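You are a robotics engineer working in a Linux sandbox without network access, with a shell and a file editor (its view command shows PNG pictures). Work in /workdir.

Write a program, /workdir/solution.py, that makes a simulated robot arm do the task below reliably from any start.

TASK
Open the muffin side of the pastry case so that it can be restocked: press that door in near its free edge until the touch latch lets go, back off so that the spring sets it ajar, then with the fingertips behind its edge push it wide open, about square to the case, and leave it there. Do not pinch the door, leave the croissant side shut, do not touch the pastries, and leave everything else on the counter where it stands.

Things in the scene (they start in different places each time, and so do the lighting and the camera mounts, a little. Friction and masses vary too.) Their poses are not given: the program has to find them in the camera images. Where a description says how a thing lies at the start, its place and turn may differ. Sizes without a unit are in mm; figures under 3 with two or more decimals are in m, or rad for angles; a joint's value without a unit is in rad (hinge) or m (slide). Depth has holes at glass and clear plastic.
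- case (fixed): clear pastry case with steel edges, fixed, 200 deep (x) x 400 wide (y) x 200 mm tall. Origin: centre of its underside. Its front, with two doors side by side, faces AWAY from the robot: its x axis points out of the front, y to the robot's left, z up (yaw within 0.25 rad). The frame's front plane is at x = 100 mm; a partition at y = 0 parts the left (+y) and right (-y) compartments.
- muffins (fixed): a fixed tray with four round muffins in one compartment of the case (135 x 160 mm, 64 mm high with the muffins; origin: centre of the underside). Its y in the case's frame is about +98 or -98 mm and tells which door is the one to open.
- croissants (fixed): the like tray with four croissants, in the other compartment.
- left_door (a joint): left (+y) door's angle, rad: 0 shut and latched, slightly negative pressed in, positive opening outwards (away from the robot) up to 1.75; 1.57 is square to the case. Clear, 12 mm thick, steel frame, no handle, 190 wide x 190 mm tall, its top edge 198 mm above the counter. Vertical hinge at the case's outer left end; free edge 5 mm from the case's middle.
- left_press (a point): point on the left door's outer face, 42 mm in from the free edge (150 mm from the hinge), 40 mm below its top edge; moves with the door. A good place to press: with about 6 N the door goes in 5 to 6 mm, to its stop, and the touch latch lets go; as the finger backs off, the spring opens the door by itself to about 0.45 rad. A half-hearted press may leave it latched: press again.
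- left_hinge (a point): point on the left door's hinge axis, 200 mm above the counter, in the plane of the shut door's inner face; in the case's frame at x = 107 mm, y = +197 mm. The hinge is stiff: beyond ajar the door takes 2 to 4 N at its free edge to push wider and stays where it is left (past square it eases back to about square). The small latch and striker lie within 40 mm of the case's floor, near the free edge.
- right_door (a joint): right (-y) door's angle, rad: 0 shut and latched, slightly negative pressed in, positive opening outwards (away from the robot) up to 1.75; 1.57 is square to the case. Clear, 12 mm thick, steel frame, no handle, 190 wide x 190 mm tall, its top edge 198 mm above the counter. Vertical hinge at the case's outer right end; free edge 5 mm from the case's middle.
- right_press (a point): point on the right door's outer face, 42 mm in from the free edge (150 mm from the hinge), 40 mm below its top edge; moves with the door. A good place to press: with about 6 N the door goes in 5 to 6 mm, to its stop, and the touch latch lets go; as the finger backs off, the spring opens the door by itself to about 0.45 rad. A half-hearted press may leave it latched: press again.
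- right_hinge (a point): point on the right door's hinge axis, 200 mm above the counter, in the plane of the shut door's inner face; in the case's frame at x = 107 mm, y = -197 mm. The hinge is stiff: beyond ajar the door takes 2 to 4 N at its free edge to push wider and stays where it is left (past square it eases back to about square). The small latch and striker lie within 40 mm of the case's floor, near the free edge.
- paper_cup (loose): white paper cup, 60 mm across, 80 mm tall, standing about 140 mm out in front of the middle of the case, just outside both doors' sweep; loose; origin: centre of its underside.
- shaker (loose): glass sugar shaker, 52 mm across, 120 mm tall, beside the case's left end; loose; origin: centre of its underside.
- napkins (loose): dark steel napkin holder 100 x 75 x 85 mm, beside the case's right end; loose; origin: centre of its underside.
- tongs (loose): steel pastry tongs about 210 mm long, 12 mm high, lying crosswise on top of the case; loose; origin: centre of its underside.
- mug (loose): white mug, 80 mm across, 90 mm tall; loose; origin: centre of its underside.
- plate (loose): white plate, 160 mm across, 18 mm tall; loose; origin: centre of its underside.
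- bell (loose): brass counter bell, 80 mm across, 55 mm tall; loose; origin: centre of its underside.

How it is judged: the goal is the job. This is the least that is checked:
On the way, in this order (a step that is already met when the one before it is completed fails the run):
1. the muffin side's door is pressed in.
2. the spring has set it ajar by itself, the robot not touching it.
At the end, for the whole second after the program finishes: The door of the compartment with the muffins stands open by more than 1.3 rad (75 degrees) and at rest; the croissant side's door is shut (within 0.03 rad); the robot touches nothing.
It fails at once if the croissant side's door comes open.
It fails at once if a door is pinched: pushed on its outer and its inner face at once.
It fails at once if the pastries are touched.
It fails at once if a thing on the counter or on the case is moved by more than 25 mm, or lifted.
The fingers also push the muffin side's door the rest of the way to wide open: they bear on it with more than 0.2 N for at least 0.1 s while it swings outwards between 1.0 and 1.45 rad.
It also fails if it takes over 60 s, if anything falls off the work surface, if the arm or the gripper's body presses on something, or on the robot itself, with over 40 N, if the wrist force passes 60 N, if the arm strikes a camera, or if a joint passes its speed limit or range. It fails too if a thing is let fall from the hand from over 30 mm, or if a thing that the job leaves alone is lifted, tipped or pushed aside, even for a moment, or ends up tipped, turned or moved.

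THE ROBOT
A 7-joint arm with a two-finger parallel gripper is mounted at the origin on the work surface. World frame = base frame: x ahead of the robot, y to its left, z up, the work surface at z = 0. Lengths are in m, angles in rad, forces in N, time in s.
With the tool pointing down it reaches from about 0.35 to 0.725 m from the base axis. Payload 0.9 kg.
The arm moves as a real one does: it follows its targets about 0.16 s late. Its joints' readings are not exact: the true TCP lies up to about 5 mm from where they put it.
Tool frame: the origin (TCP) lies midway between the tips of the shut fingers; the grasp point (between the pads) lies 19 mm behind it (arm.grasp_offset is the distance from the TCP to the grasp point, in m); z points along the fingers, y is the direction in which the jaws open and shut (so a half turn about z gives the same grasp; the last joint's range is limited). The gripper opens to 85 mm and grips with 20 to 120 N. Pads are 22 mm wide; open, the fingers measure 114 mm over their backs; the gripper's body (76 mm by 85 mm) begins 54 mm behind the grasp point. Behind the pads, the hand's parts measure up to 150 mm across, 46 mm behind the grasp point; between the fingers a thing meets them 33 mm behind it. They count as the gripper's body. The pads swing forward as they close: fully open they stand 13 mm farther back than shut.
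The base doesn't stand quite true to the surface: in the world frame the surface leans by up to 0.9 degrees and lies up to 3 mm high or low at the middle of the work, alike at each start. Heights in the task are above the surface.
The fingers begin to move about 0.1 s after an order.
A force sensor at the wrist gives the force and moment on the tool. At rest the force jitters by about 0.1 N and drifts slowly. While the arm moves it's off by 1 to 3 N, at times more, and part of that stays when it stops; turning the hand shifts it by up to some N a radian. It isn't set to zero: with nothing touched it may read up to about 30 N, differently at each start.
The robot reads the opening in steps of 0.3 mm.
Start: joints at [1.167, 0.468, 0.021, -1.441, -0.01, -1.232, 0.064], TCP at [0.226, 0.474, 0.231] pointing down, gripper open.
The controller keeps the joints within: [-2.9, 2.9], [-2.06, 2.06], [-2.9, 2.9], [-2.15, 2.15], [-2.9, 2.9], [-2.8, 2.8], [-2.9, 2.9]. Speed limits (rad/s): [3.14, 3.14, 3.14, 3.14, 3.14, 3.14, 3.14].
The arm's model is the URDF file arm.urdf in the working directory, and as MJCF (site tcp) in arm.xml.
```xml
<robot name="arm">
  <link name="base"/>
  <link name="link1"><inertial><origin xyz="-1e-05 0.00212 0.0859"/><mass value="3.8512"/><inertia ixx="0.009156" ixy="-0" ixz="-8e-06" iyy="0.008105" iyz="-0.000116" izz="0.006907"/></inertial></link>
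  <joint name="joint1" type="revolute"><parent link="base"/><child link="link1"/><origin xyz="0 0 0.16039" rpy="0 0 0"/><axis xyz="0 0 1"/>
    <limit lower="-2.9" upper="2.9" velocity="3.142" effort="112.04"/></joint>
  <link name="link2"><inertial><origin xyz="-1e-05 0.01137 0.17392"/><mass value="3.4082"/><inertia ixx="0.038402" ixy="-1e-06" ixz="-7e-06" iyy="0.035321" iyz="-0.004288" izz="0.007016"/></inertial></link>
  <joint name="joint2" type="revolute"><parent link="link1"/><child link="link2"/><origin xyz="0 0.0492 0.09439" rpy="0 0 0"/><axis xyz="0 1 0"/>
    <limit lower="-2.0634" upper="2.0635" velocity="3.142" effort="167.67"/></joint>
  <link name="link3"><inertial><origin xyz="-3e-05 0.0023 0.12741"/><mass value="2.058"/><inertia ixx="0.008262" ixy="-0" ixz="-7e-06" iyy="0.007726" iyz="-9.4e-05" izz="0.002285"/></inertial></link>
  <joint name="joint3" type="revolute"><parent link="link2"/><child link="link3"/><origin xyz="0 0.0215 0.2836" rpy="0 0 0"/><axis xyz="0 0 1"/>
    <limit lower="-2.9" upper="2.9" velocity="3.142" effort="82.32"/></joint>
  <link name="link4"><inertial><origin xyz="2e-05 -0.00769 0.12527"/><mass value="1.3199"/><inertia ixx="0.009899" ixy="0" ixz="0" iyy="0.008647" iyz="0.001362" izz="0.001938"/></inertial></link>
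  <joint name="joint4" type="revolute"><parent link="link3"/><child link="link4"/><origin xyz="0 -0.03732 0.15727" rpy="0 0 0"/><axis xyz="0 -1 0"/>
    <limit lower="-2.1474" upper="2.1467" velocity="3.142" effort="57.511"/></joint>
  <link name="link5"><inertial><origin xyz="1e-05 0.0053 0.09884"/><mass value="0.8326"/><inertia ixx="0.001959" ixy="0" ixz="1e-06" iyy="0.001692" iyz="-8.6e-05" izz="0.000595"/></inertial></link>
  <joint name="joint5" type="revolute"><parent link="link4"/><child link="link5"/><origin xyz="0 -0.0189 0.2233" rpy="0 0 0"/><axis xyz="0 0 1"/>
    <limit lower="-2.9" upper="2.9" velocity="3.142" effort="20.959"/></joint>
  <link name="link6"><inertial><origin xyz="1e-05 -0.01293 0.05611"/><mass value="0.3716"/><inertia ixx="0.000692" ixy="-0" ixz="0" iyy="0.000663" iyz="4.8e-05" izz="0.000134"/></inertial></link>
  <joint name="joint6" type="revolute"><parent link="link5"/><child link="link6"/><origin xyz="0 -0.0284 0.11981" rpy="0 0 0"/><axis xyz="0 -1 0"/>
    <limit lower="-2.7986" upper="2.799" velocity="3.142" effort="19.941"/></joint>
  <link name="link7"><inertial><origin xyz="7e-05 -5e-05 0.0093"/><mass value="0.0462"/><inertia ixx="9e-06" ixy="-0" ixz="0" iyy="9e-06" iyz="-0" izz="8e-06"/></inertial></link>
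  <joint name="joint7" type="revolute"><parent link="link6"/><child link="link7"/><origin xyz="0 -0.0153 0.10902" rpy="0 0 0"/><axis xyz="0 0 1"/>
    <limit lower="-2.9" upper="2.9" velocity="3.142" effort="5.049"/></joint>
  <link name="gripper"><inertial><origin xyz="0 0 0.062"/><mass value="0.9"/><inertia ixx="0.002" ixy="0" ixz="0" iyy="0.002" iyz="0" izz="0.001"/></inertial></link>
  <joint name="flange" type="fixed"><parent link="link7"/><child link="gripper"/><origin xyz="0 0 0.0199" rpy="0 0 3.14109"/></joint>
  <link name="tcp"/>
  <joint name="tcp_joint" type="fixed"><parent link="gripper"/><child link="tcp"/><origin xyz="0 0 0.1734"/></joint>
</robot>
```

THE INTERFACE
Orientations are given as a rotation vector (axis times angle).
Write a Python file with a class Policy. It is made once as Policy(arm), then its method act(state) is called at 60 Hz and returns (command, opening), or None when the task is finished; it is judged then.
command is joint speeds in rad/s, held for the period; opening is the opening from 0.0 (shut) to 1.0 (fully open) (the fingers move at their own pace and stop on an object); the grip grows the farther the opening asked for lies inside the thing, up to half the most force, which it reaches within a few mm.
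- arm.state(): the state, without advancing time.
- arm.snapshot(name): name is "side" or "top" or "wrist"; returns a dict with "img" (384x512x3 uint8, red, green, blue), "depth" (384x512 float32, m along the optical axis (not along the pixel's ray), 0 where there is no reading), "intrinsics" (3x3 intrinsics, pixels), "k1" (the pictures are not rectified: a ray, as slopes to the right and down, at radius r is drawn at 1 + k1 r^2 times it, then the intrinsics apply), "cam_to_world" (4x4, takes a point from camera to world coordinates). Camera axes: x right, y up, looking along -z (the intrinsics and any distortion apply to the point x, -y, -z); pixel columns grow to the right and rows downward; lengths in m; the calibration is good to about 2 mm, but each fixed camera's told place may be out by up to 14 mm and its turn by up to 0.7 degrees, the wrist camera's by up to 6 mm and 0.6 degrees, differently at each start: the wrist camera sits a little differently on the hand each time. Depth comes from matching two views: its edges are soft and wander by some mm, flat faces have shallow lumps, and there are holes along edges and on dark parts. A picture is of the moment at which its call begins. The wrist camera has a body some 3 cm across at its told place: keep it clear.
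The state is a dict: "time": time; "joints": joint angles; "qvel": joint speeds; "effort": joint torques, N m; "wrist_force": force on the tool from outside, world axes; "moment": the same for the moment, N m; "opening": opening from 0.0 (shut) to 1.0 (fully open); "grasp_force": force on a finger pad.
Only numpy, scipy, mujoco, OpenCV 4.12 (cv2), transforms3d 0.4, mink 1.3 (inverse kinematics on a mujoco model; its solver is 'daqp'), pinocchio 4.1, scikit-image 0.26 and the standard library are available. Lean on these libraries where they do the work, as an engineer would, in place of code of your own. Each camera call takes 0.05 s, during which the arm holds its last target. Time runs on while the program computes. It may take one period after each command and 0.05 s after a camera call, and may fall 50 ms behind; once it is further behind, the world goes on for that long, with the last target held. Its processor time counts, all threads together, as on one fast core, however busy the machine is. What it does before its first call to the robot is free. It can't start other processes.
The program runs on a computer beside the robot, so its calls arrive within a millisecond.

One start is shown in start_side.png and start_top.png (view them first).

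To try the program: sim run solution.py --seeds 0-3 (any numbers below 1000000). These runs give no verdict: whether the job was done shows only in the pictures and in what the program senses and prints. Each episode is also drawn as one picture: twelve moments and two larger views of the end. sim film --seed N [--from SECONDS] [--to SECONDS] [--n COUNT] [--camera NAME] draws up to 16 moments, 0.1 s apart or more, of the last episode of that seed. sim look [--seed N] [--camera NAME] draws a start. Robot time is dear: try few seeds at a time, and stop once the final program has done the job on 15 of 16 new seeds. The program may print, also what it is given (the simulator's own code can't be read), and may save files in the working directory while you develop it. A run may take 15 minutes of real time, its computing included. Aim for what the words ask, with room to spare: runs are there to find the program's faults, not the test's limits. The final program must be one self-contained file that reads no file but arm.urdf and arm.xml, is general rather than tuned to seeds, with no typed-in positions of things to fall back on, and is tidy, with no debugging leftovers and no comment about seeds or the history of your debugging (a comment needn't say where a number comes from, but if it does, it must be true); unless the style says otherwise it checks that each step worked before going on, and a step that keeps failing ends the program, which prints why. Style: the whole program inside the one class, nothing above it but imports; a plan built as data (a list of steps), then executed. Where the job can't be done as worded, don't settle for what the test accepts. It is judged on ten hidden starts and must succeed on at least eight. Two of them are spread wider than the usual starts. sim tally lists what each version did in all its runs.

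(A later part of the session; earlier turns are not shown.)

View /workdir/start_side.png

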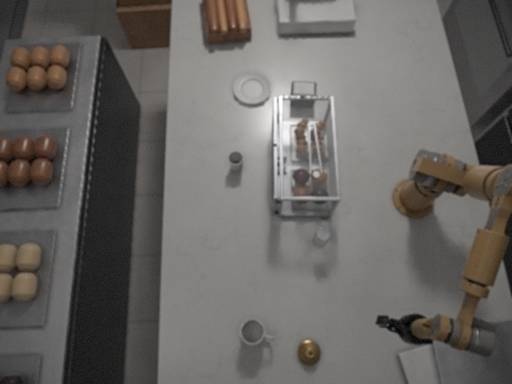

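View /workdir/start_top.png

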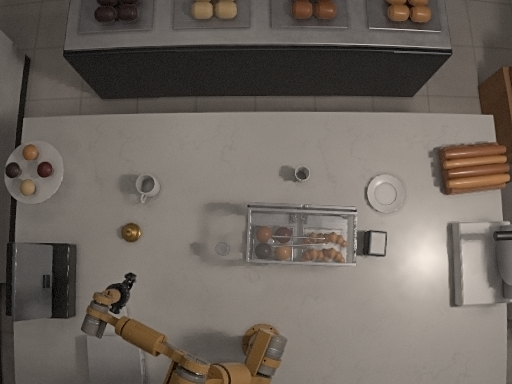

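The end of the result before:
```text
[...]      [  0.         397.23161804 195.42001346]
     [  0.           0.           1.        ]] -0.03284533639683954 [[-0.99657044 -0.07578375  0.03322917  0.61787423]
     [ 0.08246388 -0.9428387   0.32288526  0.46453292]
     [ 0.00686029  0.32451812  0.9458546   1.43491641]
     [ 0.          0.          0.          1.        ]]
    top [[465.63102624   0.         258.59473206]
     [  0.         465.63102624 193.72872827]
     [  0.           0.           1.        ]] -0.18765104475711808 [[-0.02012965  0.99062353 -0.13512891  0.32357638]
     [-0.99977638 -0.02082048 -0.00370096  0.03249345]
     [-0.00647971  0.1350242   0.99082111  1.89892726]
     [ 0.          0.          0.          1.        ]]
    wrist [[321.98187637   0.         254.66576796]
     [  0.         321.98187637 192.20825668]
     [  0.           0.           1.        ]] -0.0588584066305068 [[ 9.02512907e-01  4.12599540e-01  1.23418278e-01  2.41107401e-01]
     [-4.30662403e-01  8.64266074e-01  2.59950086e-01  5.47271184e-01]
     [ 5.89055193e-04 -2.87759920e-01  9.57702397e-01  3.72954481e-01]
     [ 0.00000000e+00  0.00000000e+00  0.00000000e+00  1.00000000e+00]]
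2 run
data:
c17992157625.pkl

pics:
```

```bash
cd /workdir; for s in 2 3 4 5 6 7; do sim look --seed $s --camera top; done; ls pics; cat > dev/v.py <<'E'
import pickle,glob,cv2,numpy as np
d=pickle.load(open(sorted(glob.glob('data/c*.pkl'))[-1],'rb'))
rows=[]
for n in ('side','top','wrist'):
    D=d[n]['depth']; v=D[D>0]; lo,hi=np.percentile(v,[1,75])
    c=cv2.applyColorMap((np.clip((D-lo)/(hi-lo),0,1)*255).astype('uint8'),cv2.COLORMAP_JET); c[D==0]=0
    rows.append(np.vstack([d[n]['img'][...,::-1],c]))
cv2.imwrite('dev/v.png',np.hstack(rows))
E
python3 dev/v.py
```

View /workdir/dev/v.png

```text
picture: /workdir/pics/look_1.png
picture: /workdir/pics/look_2.png
picture: /workdir/pics/look_3.png
picture: /workdir/pics/look_4.png
picture: /workdir/pics/look_5.png
picture: /workdir/pics/look_6.png
look_1.png
look_2.png
look_3.png
look_4.png
look_5.png
look_6.png
```

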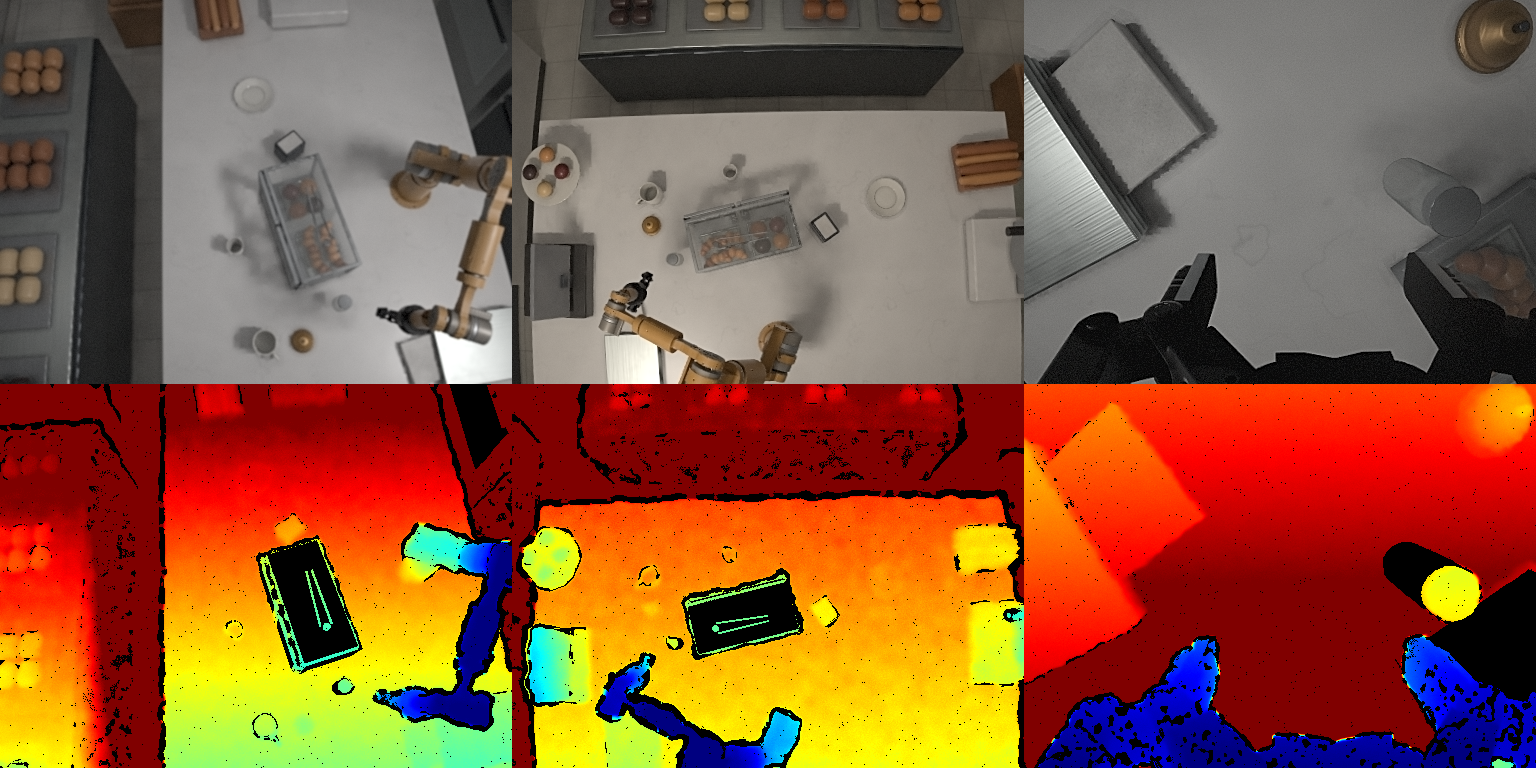

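```bash
cd /workdir; python3 -c "
import cv2,numpy as np
I=[cv2.imread('pics/look_%d.png'%i) for i in range(1,7)]
print(I[0].shape)
I=[cv2.resize(i,(512,384))[110:350,96:436] for i in I]
I=[cv2.resize(i,None,fx=1.8,fy=1.8,interpolation=cv2.INTER_CUBIC) for i in I]
cv2.imwrite('dev/v.png',np.vstack([np.hstack(I[:3]),np.hstack(I[3:])]))"
```

View /workdir/dev/v.png

```text
(384, 512, 3)
```

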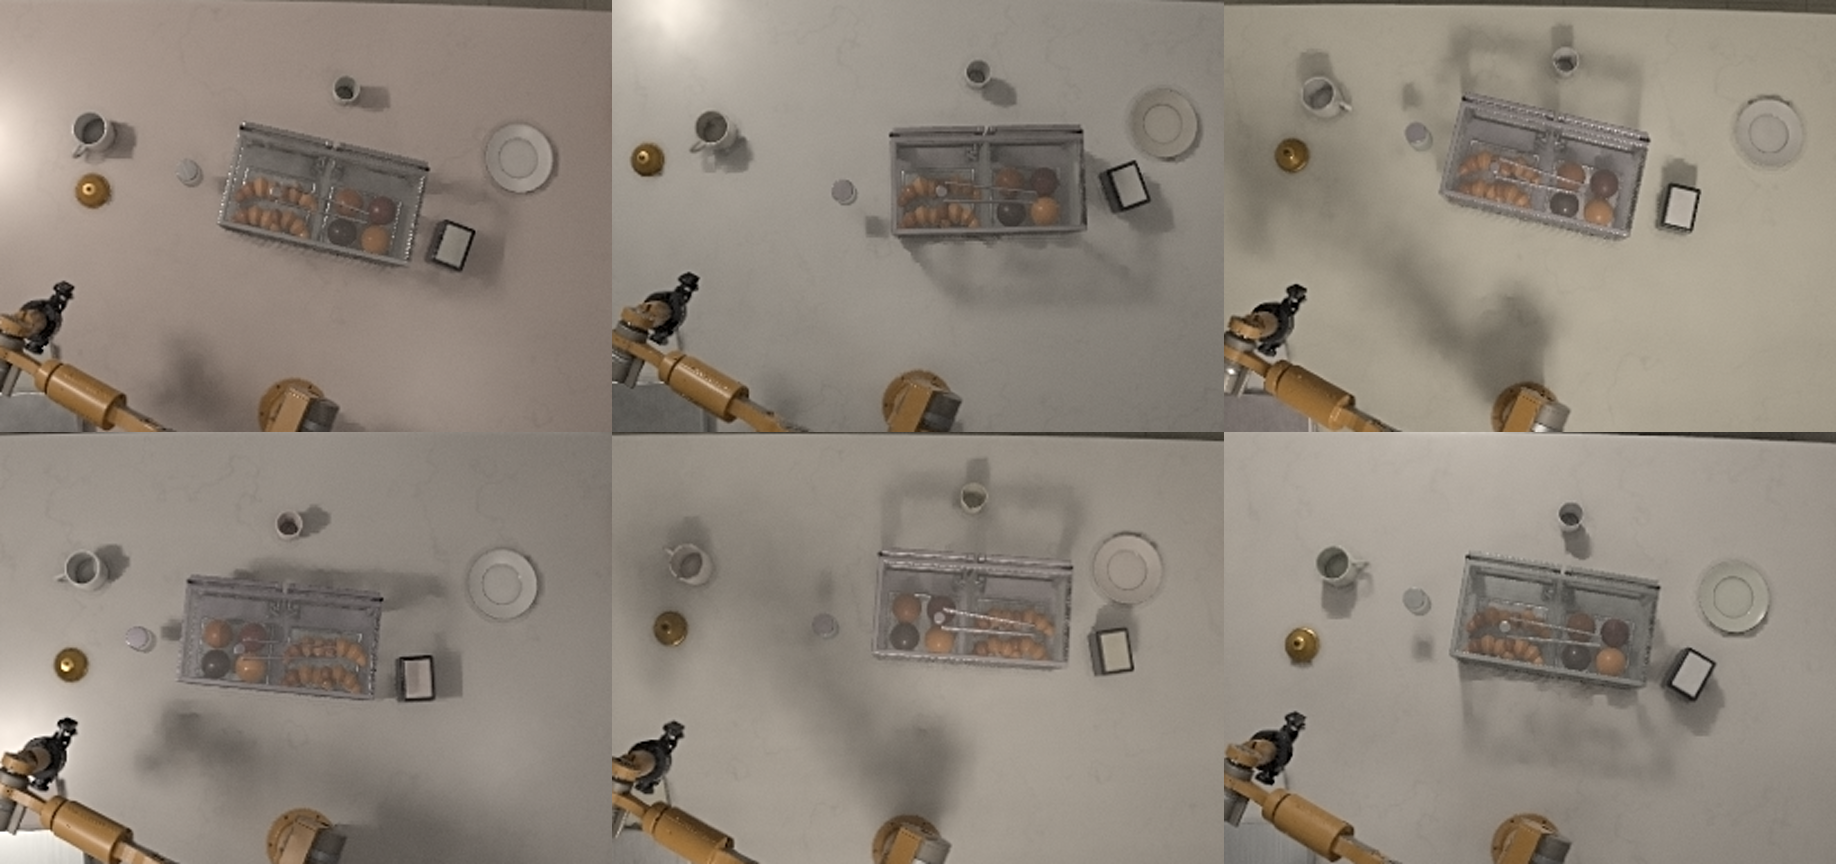

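```bash
cd /workdir; cat > dev/pc.py <<'E'
import pickle,glob,cv2,numpy as np
def cloud(s):
    K=s['intrinsics'];D=s['depth'];v,u=np.nonzero(D>0)
    n=cv2.undistortPoints(np.c_[u,v].astype('f8')[:,None],K,np.array([s['k1'],0,0,0]))[:,0]
    d=D[v,u];P=np.c_[n[:,0]*d,-n[:,1]*d,-d];T=s['cam_to_world']
    return P@T[:3,:3].T+T[:3,3]
def plot(P,x0=.1,x1=.8,y0=-.4,y1=.4,res=.001,z0=.17,z1=.23):
    im=np.zeros((int((x1-x0)/res),int((y1-y0)/res),3),'uint8')
    P=P[np.argsort(P[:,2])]
    P=P[P[:,2]<.3]
    c=cv2.applyColorMap((np.clip((P[:,2]-z0)/(z1-z0),0,1)*255).astype('uint8')[:,None],cv2.COLORMAP_JET)[:,0]
    c[P[:,2]<z0]=(90,90,90); c[P[:,2]<.02]=(30,30,30)
    for p,k in zip(P,c): cv2.circle(im,(int((y1-p[1])/res),int((x1-p[0])/res)),1,k.tolist(),-1)
    return im
if __name__=='__main__':
    d=pickle.load(open(sorted(glob.glob('data/c*.pkl'))[-1],'rb'))
    cv2.imwrite('dev/v.png',np.hstack([plot(cloud(d[n])) for n in ('side','top')]))
    import mujoco
    m=mujoco.MjModel.from_xml_path('arm.xml');D=mujoco.MjData(m);D.qpos[:]=d['st']['joints'];mujoco.mj_kinematics(m,D)
    R=D.site_xmat[0].reshape(3,3);p=D.site_xpos[0];print(R,p)
    T=d['wrist']['cam_to_world'];print(R.T@(T[:3,3]-p),R.T@T[:3,:3])
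    P=(cloud(d['wrist'])-p)@R; P=P[np.linalg.norm(P,axis=1)<.13]
    for z in np.arange(-.09,0,.005):
        Q=P[(abs(P[:,2]-z)<.0025)]
        if len(Q)>10:print(round(z,3),np.percentile(Q[:,0],[2,98]).round(3),np.percentile(Q[:,1],[2,98]).round(3))
E
python3 dev/pc.py
```

View /workdir/dev/v.png

```text
[[ 4.31097957e-01  9.02304883e-01 -6.69839722e-04]
 [ 9.02304057e-01 -4.31098471e-01 -1.22370666e-03]
 [-1.39292338e-03 -7.68616549e-05 -9.99999027e-01]] [0.22615509 0.47343994 0.23070514]
[ 0.072866   -0.01834793 -0.14234957] [[ 4.82217156e-04  9.58102432e-01  2.86425379e-01]
 [ 9.99999662e-01 -2.71085283e-04 -7.76780063e-04]
 [-6.66589162e-04  2.86425657e-01 -9.58102238e-01]]
-0.09 [0.013 0.016] [-0.037  0.028]
-0.085 [0.008 0.015] [-0.073  0.031]
-0.08 [0.006 0.015] [-0.074  0.034]
-0.075 [0.002 0.015] [-0.075  0.038]
-0.07 [-0.01   0.012] [-0.076  0.06 ]
-0.065 [-0.011  0.011] [-0.076  0.059]
-0.06 [-0.015  0.011] [-0.076  0.061]
-0.055 [-0.022  0.011] [-0.085  0.06 ]
-0.05 [-0.014  0.009] [-0.07   0.047]
-0.045 [-0.021  0.009] [-0.058  0.051]
-0.04 [-0.022  0.009] [-0.059  0.052]
-0.035 [-0.022  0.009] [-0.059  0.052]
-0.03 [-0.015  0.009] [-0.061  0.051]
-0.025 [-0.02   0.009] [-0.059  0.052]
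-0.02 [-0.022  0.008] [-0.063  0.044]
-0.015 [-0.034  0.006] [-0.063  0.048]
-0.01 [-0.031  0.004] [-0.067  0.051]
-0.005 [-0.034  0.   ] [-0.064  0.052]
```

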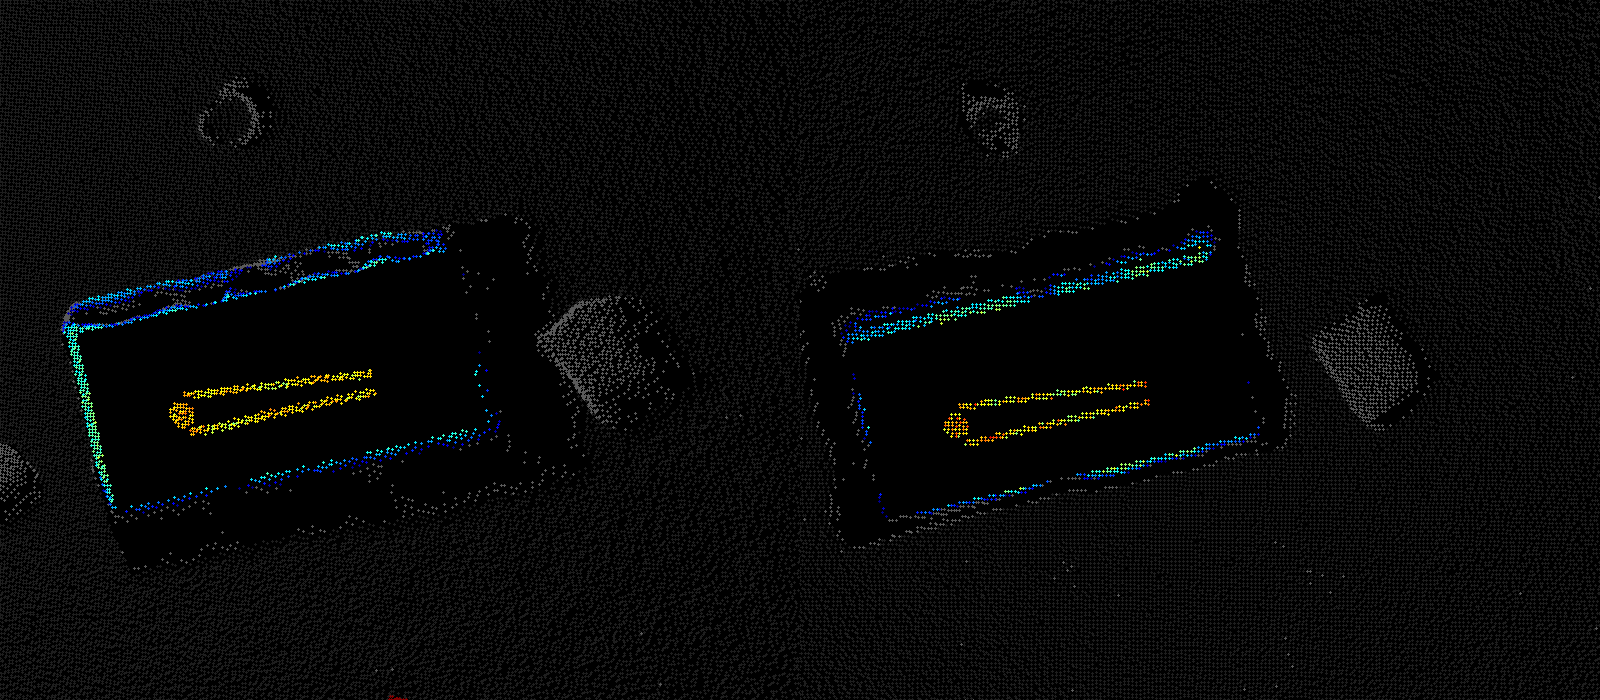

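```bash
cd /workdir; cat > dev/cap2.py <<'E'
import os, pickle
import cv2, mink, mujoco, numpy as np
from scipy.spatial.transform import Rotation, Slerp
class Policy:
    DT=1/60
    def __init__(s, arm):
        s.arm=arm
        s.model=mujoco.MjModel.from_xml_path('arm.xml')
        s.cfg=mink.Configuration(s.model)
        s.task=mink.FrameTask('tcp','site',1.0,0.3,lm_damping=1e-3)
        s.post=mink.PostureTask(s.model,cost=[0,0,.02,0,.002,0,0])
        s.post.set_target(np.zeros(7))
        s.lim=[mink.ConfigurationLimit(s.model),mink.VelocityLimit(s.model,{f'joint{i}':1.8 for i in range(1,8)})]
        s.g=s.run(); s.op=1.0
    def act(s,st):
        s.st=st
        return next(s.g,None)
    def move(s,p,R,T):
        a=s.cfg.get_transform_frame_to_world('tcp','site')
        p0=a.translation();sl=Slerp([0,1],Rotation.from_matrix([a.rotation().as_matrix(),R]))
        for t in np.linspace(0,1,int(T*60)):
            u=t**3*(10-15*t+6*t*t)
            s.task.set_target(mink.SE3.from_rotation_and_translation(mink.SO3.from_matrix(sl(min(u,1)).as_matrix()),p0+u*(p-p0)))
            v=mink.solve_ik(s.cfg,[s.task,s.post],s.DT,'daqp',1e-5,limits=s.lim)
            s.cfg.integrate_inplace(v,s.DT)
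            yield v,s.op
        for i in range(36): yield np.zeros(7),s.op
        print(s.st['time'],s.cfg.q.round(3),(s.st['joints']-s.cfg.q).round(4),s.st['wrist_force'].round(1))
    def run(s):
        s.cfg.update(s.st['joints'])
        d={n:s.arm.snapshot(n) for n in ("side","top")}
        a=s.cfg.get_transform_frame_to_world('tcp','site')
        R=np.diag([1.,-1,-1])
        yield from s.move(a.translation()+[0,0,.12],a.rotation().as_matrix(),1)
        yield from s.move(np.array([.36,0,.44]),R,2.5)
        d['w0']=s.arm.snapshot('wrist')
        s.op=0
        yield from s.move(np.array([.48,0,.36]),R,1.5)
        d['w1']=s.arm.snapshot('wrist'); d['q1']=s.st['joints']
        d['side1']=s.arm.snapshot('side')
        pickle.dump(d,open('/workdir/data/w%d.pkl'%len(os.listdir('/workdir/data')),'wb'))
E
sim run dev/cap2.py --seeds 0-2; ls data; cat > dev/v2.py <<'E'
import sys; sys.path.insert(0,'dev')
from pc import *
rows=[]
for f in sorted(glob.glob('data/w*.pkl')):
    d=pickle.load(open(f,'rb'))
    rows.append(np.hstack([d[n]['img'][...,::-1] for n in ('w0','w1','side1')]))
cv2.imwrite('dev/v.png',np.vstack(rows))
rows=[]
for f in sorted(glob.glob('data/w*.pkl')):
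    d=pickle.load(open(f,'rb'))
    rows.append(np.vstack([plot(cloud(d[n]),.15,.6,-.33,.33) for n in ('w0','w1')]))
cv2.imwrite('dev/v2.png',np.hstack(rows))
E
python3 dev/v2.py
```

View /workdir/dev/v.png

View /workdir/dev/v2.png

```text
seed 0: ran (8.35 s)
  peaks (forces smoothed over 0.04 s; joint_speed as a share of its limit): {'wrist_N': 0.67, 'joint_speed': 0.3}
  printed:
    1.7 [ 1.181  0.424  0.    -1.158  0.    -1.562  0.056] [-0.     -0.0006 -0.      0.0005 -0.0002  0.0001  0.    ] [ 2.9  5.5 -9.1]
    4.8 [ 0.081  0.043 -0.    -1.39   0.    -1.708  0.082] [ 0.0002 -0.0007 -0.0008  0.0006  0.0003  0.0001  0.    ] [ 3.4  5.  -9.2]
    6.95 [ 0.061  0.314  0.    -1.291 -0.    -1.537  0.061] [ 0.0001 -0.0008  0.0002  0.0007 -0.0001 -0.     -0.    ] [ 3.2  5.1 -8.8]
seed 1: ran (8.35 s)
  peaks (forces smoothed over 0.04 s; joint_speed as a share of its limit): {'wrist_N': 0.67, 'joint_speed': 0.3}
  printed:
    1.7 [ 1.181  0.424  0.    -1.158  0.    -1.562  0.056] [-0.     -0.0006 -0.      0.0005 -0.0002  0.      0.0001] [ 0.8 -5.1 -2.2]
    4.8 [ 0.081  0.043 -0.    -1.39   0.    -1.708  0.082] [ 0.0002 -0.0008 -0.0008  0.0006 -0.      0.0001  0.0001] [ 0.2 -4.9 -2.3]
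    6.95 [ 0.061  0.314  0.    -1.291 -0.    -1.537  0.061] [ 0.     -0.0008  0.0003  0.0007 -0.     -0.     -0.    ] [ 0.3 -4.9 -2.3]
seed 2: ran (8.35 s)
  peaks (forces smoothed over 0.04 s; joint_speed as a share of its limit): {'wrist_N': 0.67, 'joint_speed': 0.3}
  printed:
    1.7 [ 1.181  0.424  0.    -1.158  0.    -1.562  0.056] [-0.     -0.0006 -0.      0.0005 -0.0002  0.      0.    ] [-0.1 -2.  -7.6]
    4.8 [ 0.081  0.043 -0.    -1.39   0.    -1.708  0.082] [ 0.0002 -0.0007 -0.0008  0.0006  0.0003  0.0001  0.    ] [-0.1 -1.9 -7.5]
    6.95 [ 0.061  0.314  0.    -1.291 -0.    -1.537  0.061] [ 0.     -0.0008  0.0002  0.0007 -0.0001 -0.     -0.    ] [-0.4 -2.1 -7.9]
seed 0 drawn, picture: /workdir/pics/film_5_0.png
seed 1 drawn, picture: /workdir/pics/film_5_1.png
seed 2 drawn, picture: /workdir/pics/film_5_2.png
3 run
c17992157625.pkl
w1.pkl
w2.pkl
w3.pkl
```

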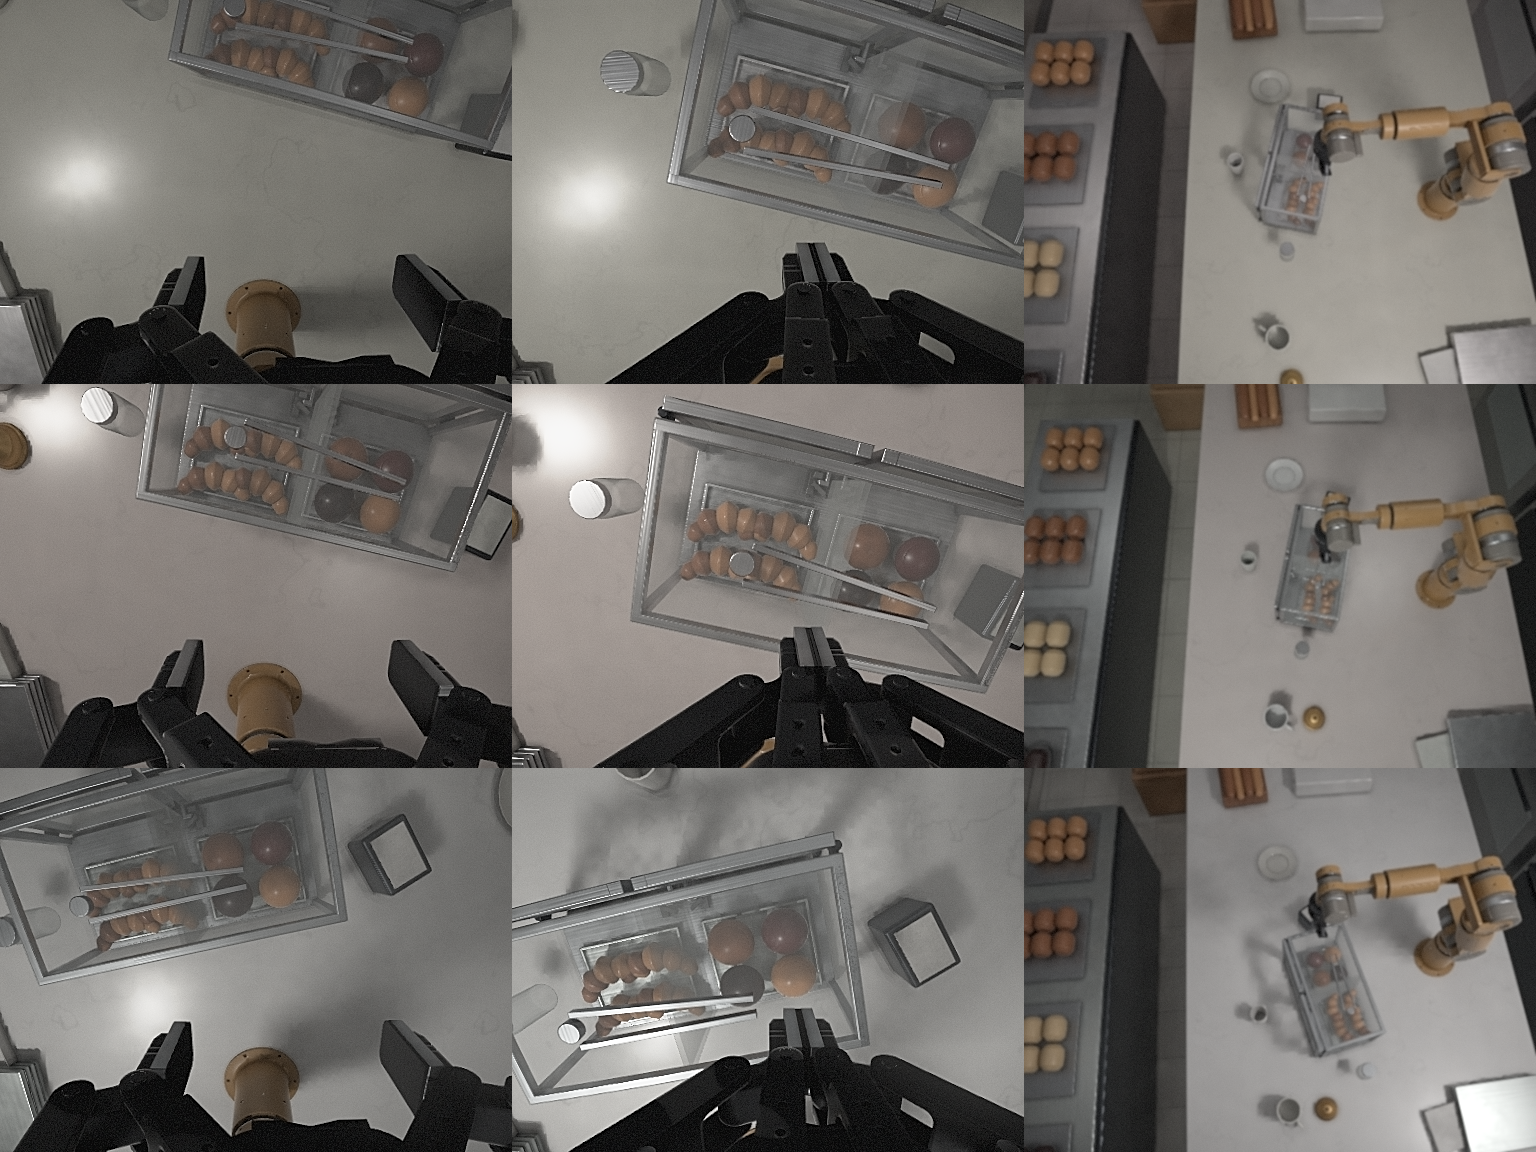

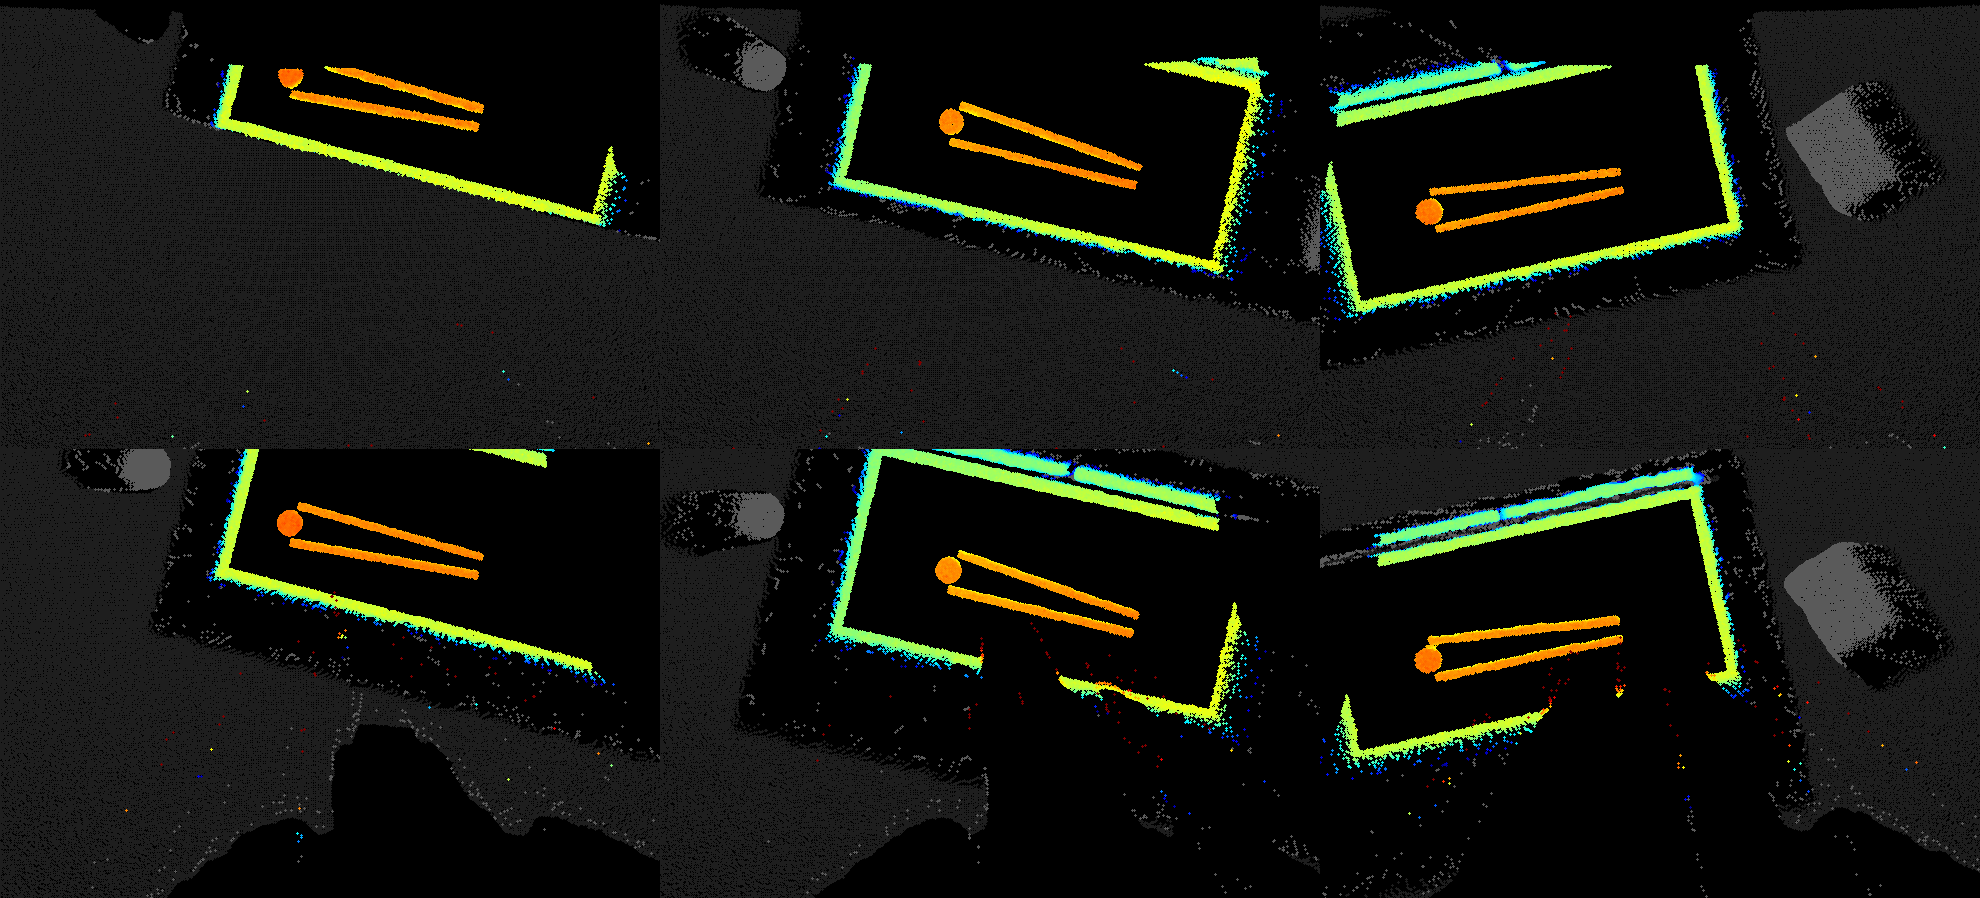

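```bash
cd /workdir; cat > solution.py <<'E'
import cv2
import mink
import mujoco
import numpy as np
from scipy.optimize import least_squares
from scipy.spatial.transform import Rotation, Slerp
from skimage.feature import peak_local_max


class Policy:
    """Opens the muffin side of the pastry case: press, let it spring ajar, push it wide.

    The plan is a list of steps. A step is a generator that yields joint speeds and
    raises Policy.Failed when its check does not hold. Lengths are in m, angles in rad.
    The door to open is named by `side`: +1 for the left one, -1 for the right one.
    """

    class Failed(Exception):
        """A step did not have the effect it should have had."""

    DT = 1 / 60

    # The case, in its own frame.
    CASE_TOP = 0.200
    RAIL_X, RAIL_Y = 0.095, 0.195           # centre lines of the top frame
    HINGE_X, HINGE_Y = 0.107, 0.197
    DOOR_TOP, DOOR_WIDTH, DOOR_THICKNESS = 0.198, 0.192, 0.012
    TRAY_Y, TRAY_SIZE = 0.098, (0.135, 0.160)
    MUFFIN_HEIGHT, MUFFIN_RADII = 0.045, (0.025, 0.028, 0.031)

    # Door angles.
    SHUT, AJAR, WIDE, SQUARE = 0.08, 0.30, 1.42, np.pi / 2

    # The fingers on the door.
    PAD_HALF_WIDTH = 0.011
    TIP_HEIGHT = DOOR_TOP - 0.030           # only the fingertips reach below the door's top
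    CLEAR_HEIGHT = CASE_TOP + 0.050
    PRESS_RADIUS, PUSH_RADIUS = 0.150, 0.160
    PRESS_LEAN, PUSH_LEAN = -0.15, 0.25     # the tips lead, so the knuckles stay off the door
    PRESS_FORCE, PRESS_SPEED = 10.0, 0.010
    BUMP_FORCE = 15.0

    # The arm.
    JOINT_SPEED = 1.8
    STRAIGHTEST_ELBOW = -0.45
    SETTLE_TIME = 0.45

    def __init__(self, arm):
        self.arm = arm
        model = mujoco.MjModel.from_xml_path("arm.xml")
        model.joint("joint4").range[1] = self.STRAIGHTEST_ELBOW
        self.target = mink.Configuration(model)
        # Position outweighs orientation: at the end of its reach the hand leans outwards.
        self.tool_task = mink.FrameTask("tcp", "site", position_cost=1.0, orientation_cost=0.03)
        self.elbow_task = mink.PostureTask(model, cost=[0, 0, 0.002, 0, 0, 0, 0], gain=0.05)
        self.elbow_task.set_target(np.zeros(model.nq))
        self.limits = [
            mink.ConfigurationLimit(model, gain=0.06),
            mink.VelocityLimit(model, {model.joint(i).name: self.JOINT_SPEED for i in range(model.njnt)}),
        ]

        self.state = None
        self.case_origin = None
        self.case_turn = None
        self.side = None
        self.door_angle = None
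        self.presses = 0

        # (name, step, name of the step to go back to if it fails, tries)
        self.plan = [
            ("find the case", self.find_case, "find the case", 3),
            ("rise", self.rise, None, 1),
            ("measure the case", self.measure_case, "measure the case", 3),
            ("find the muffins", self.find_muffins, "find the muffins", 3),
            ("press the door", self.press_door, "measure the case", 2),
            ("check it is ajar", self.check_ajar, "press the door", 3),
            ("push the door wide", self.push_door, "check it is ajar", 2),
            ("check it is wide", self.check_wide, "check it is ajar", 3),
        ]
        self.commands = self.execute()

    def act(self, state):
        self.state = state
        speeds = next(self.commands, None)
        return None if speeds is None else (speeds, 0.0)

    def execute(self):
        self.target.update(self.state["joints"])
        names = [name for name, *_ in self.plan]
        self.failures = dict.fromkeys(names, 0)
        index = 0
        while index < len(self.plan):
            name, step, go_back_to, tries = self.plan[index]
            try:
                yield from step(self.failures[name])
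                index += 1
            except self.Failed as reason:
                self.failures[name] += 1
                if self.failures[name] >= tries:
                    print(f"Giving up, cannot {name}: {reason}")
                    return
                print(f"Could not {name}: {reason}; trying again")
                index = names.index(go_back_to)
        print(f"Done: the muffin door stands open at {self.door_angle:.2f} rad")

    # ------------------------------------------------------------------ perception

    @staticmethod
    def point_cloud(shot):
        """World points of all pixels that have a depth reading."""
        rows, cols = np.nonzero(shot["depth"])
        pixels = np.column_stack([cols, rows]).astype(float)[:, None]
        slopes = cv2.undistortPoints(pixels, shot["intrinsics"], np.array([shot["k1"], 0, 0, 0]))[:, 0]
        rays = np.column_stack([slopes[:, 0], -slopes[:, 1], -np.ones(len(slopes))])
        pose = shot["cam_to_world"]
        return (rays * shot["depth"][rows, cols, None]) @ pose[:3, :3].T + pose[:3, 3]

    @staticmethod
    def project(shot, points):
        """Pixel positions of world points."""
        pose = shot["cam_to_world"]
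        local = (points - pose[:3, 3]) @ pose[:3, :3] * [1, -1, -1]
        slopes = local[..., :2] / local[..., 2:]
        slopes *= 1 + shot["k1"] * np.sum(slopes ** 2, axis=-1, keepdims=True)
        return slopes @ shot["intrinsics"][:2, :2].T + shot["intrinsics"][:2, 2]

    def top_edges(self, shot):
        """The points ahead of the robot that lie about as high as the top of the case."""
        points = self.point_cloud(shot)
        points = points[(np.abs(points[:, 0] - 0.55) < 0.4) & (np.abs(points[:, 1]) < 0.5)]
        sample = points[np.abs(points[:, 2]) < 0.05][::20]
        if len(sample) < 50:
            raise self.Failed("the counter is not in view")
        counter = least_squares(lambda p: sample[:, :2] @ p[:2] + p[2] - sample[:, 2],
                                np.zeros(3), loss="cauchy", f_scale=0.003).x
        height = points[:, 2] - points[:, :2] @ counter[:2] - counter[2]
        return points[np.abs(height - (self.CASE_TOP - 0.005)) < 0.012]

    def rails(self):
        """End points of the four top rails and of the shut doors' top edge, case frame."""
        x, y, door = self.RAIL_X, self.RAIL_Y, self.HINGE_X + self.DOOR_THICKNESS / 2
        return np.array([[[-x, -y], [-x, y]], [[x, -y], [x, y]], [[door, -y], [door, y]],
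                         [[-x, -y], [x, -y]], [[-x, y], [x, y]]])

    @staticmethod
    def turn(yaw):
        return Rotation.from_euler("z", yaw).as_matrix()

    def search_case(self, points):
        """Match the outline of the case's top to the points: (share matched, [x, y, yaw])."""
        cell, half = 0.005, 50
        if len(points) < 50:
            return 0.0, None
        corner = points[:, :2].min(axis=0) - half * cell
        cells = np.round((points[:, :2] - corner) / cell).astype(int)
        seen = np.zeros(cells.max(axis=0) + half, np.float32)
        seen[cells[:, 0], cells[:, 1]] = 1
        seen = cv2.dilate(seen, np.ones((3, 3)))
        matches = []
        for yaw in np.arange(-0.45, 0.46, 0.025):
            outline = np.zeros((2 * half + 1, 2 * half + 1), np.float32)
            ends = np.round(self.rails() @ self.turn(yaw)[:2, :2].T / cell).astype(np.int32) + half
            cv2.polylines(outline, list(ends[..., ::-1].copy()), False, 1)
            _, share, _, (col, row) = cv2.minMaxLoc(cv2.filter2D(seen, -1, outline / outline.sum()))
            matches.append((share, [*(corner + cell * np.array([row, col])), yaw]))
        return max(matches)

    def fit_case(self, points, guess):
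        """Refine [x, y, yaw] on the rails and take it as the case's pose."""
        rails = self.rails()

        def distances(pose, xy):
            local = ((xy - pose[:2]) @ self.turn(pose[2])[:2, :2])[:, None]
            return np.linalg.norm(local - np.clip(local, rails[:, 0], rails[:, 1]), axis=2).min(axis=1)

        points = points[distances(np.array(guess), points[:, :2]) < 0.015]
        points = points[::1 + len(points) // 2000]
        pose = least_squares(distances, guess, args=(points[:, :2],), loss="soft_l1", f_scale=0.005).x
        self.case_origin = np.array([pose[0], pose[1], np.median(points[:, 2]) - self.CASE_TOP])
        self.case_turn = self.turn(pose[2])

    def roundness(self, shot, side):
        """How well four muffin-sized circles show on one side's tray, from 0 to 1."""
        cell = 0.001
        xs, ys = (np.arange(-size / 2 - 0.025, size / 2 + 0.025, cell) for size in self.TRAY_SIZE)
        grid = np.stack(np.meshgrid(xs, ys + side * self.TRAY_Y, self.MUFFIN_HEIGHT, indexing="ij"), -1)[:, :, 0]
        pixels = self.project(shot, self.to_world(grid)).astype(np.float32)
        view = cv2.remap(shot["img"], pixels, None, cv2.INTER_LINEAR, borderMode=cv2.BORDER_REPLICATE)
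        view = cv2.GaussianBlur(cv2.cvtColor(view.astype(np.float32) / 255, cv2.COLOR_RGB2Lab), (0, 0), 1.5)
        # Edge directions as doubled angles, so that light-to-dark and dark-to-light count alike.
        down, right = np.gradient(view, axis=(0, 1))
        slope = right + 1j * down
        edges = np.sum(slope ** 2, axis=2) / (np.sum(np.abs(slope) ** 2, axis=2) + 0.1)
        span = np.arange(-36, 37)
        offset = span + 1j * span[:, None]
        scores = []
        for radius in self.MUFFIN_RADII:
            ring = np.abs(np.abs(offset) - radius / cell) < 1.5
            kernel = ring * np.exp(2j * np.angle(offset)) / ring.sum()
            scores.append(sum(cv2.filter2D(part(edges).astype(float), -1, part(kernel).copy(),
                                           borderType=cv2.BORDER_CONSTANT) for part in (np.real, np.imag)))
        score = np.max(scores, axis=0)
        peaks = peak_local_max(score, min_distance=30, num_peaks=4, exclude_border=30)
        self.dbg = view, score, peaks
        return score[tuple(peaks.T)].sum() / 4

    def to_world(self, points):
        return self.case_origin + np.asarray(points) @ self.case_turn.T
    find_case=rise=measure_case=find_muffins=press_door=check_ajar=push_door=check_wide=None
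E
cat > dev/t1.py <<'E'
import sys,time; sys.path[:0]=['.','dev']
from pc import *
from solution import Policy
p=Policy(None); rows=[]
for f in sorted(glob.glob('data/w*.pkl')):
    d=pickle.load(open(f,'rb'));row=[]
    for n in ('top','side','w0','w1'):
        t=time.process_time();P=p.top_edges(d[n]);s,g=p.search_case(P);p.fit_case(P,g)
        print(f,n,len(P),round(s,2),np.round(g,3),p.case_origin.round(4),round(np.arcsin(p.case_turn[1,0]),3),round(time.process_time()-t,2))
        if n[0]=='w':
            for side in (1,-1):
                r=p.roundness(d[n],side);v,sc,pk=p.dbg;print('   ',side,round(r,3),sc[tuple(pk.T)].round(2))
                v=(cv2.cvtColor(v,cv2.COLOR_Lab2BGR)*255).astype('uint8')
                for a in pk:cv2.circle(v,(int(a[1]),int(a[0])),28,(0,255,0))
                row.append(v)
    rows.append(np.hstack(row))
cv2.imwrite('dev/v.png',cv2.resize(np.vstack(rows),None,fx=1.6,fy=1.6))
E
python3 dev/t1.py
```

View /workdir/dev/v.png

```text
data/w1.pkl top 630 0.71 [ 0.526 -0.095 -0.25 ] [ 0.5285 -0.0979  0.0125] -0.248 1.36
data/w1.pkl side 849 0.81 [ 0.515 -0.088 -0.25 ] [ 0.5143 -0.093  -0.014 ] -0.24 1.18
data/w1.pkl w0 4201 0.51 [ 0.332 -0.039 -0.275] [ 0.3311 -0.0464  0.0044] -0.319 1.19
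    1 0.144 [0.18 0.15 0.12 0.12]
    -1 0.084 [0.14 0.07 0.07 0.06]
data/w1.pkl w1 9904 0.65 [ 0.51  -0.097 -0.25 ] [ 0.5183 -0.1037  0.0026] -0.253 0.88
    1 0.528 [0.6  0.57 0.51 0.43]
    -1 0.593 [0.7  0.62 0.55 0.49]
data/w2.pkl top 559 0.71 [ 0.481 -0.05  -0.2  ] [ 0.4834 -0.0486  0.0117] -0.207 0.94
data/w2.pkl side 714 0.73 [ 0.487 -0.036 -0.225] [ 0.4883 -0.0377 -0.0049] -0.207 1.0
data/w2.pkl w0 5575 0.61 [ 0.458 -0.068 -0.225] [ 0.4668 -0.0602  0.0029] -0.233 0.93
    1 0.549 [0.61 0.59 0.52 0.48]
    -1 0.638 [0.83 0.65 0.59 0.48]
data/w2.pkl w1 14786 0.88 [ 0.468 -0.048 -0.25 ] [ 0.466  -0.0563  0.0006] -0.222 0.86
    1 0.617 [0.67 0.61 0.61 0.57]
    -1 0.441 [0.7  0.7  0.37]
data/w3.pkl top 482 0.62 [0.411 0.147 0.225] [ 0.4132  0.1416 -0.0083] 0.227 0.83
data/w3.pkl side 685 0.84 [0.419 0.121 0.225] [ 0.4214  0.1188 -0.0092] 0.218 0.88
data/w3.pkl w0 8446 0.83 [0.417 0.115 0.2  ] [0.4237 0.1235 0.0019] 0.215 0.99
    1 0.339 [0.37 0.35 0.34 0.29]
    -1 0.511 [0.74 0.65 0.65]
data/w3.pkl w1 11358 0.78 [0.43  0.117 0.225] [0.4241 0.1252 0.0015] 0.212 0.99
    1 0.444 [0.47 0.45 0.44 0.42]
    -1 0.665 [0.72 0.67 0.66 0.62]
```

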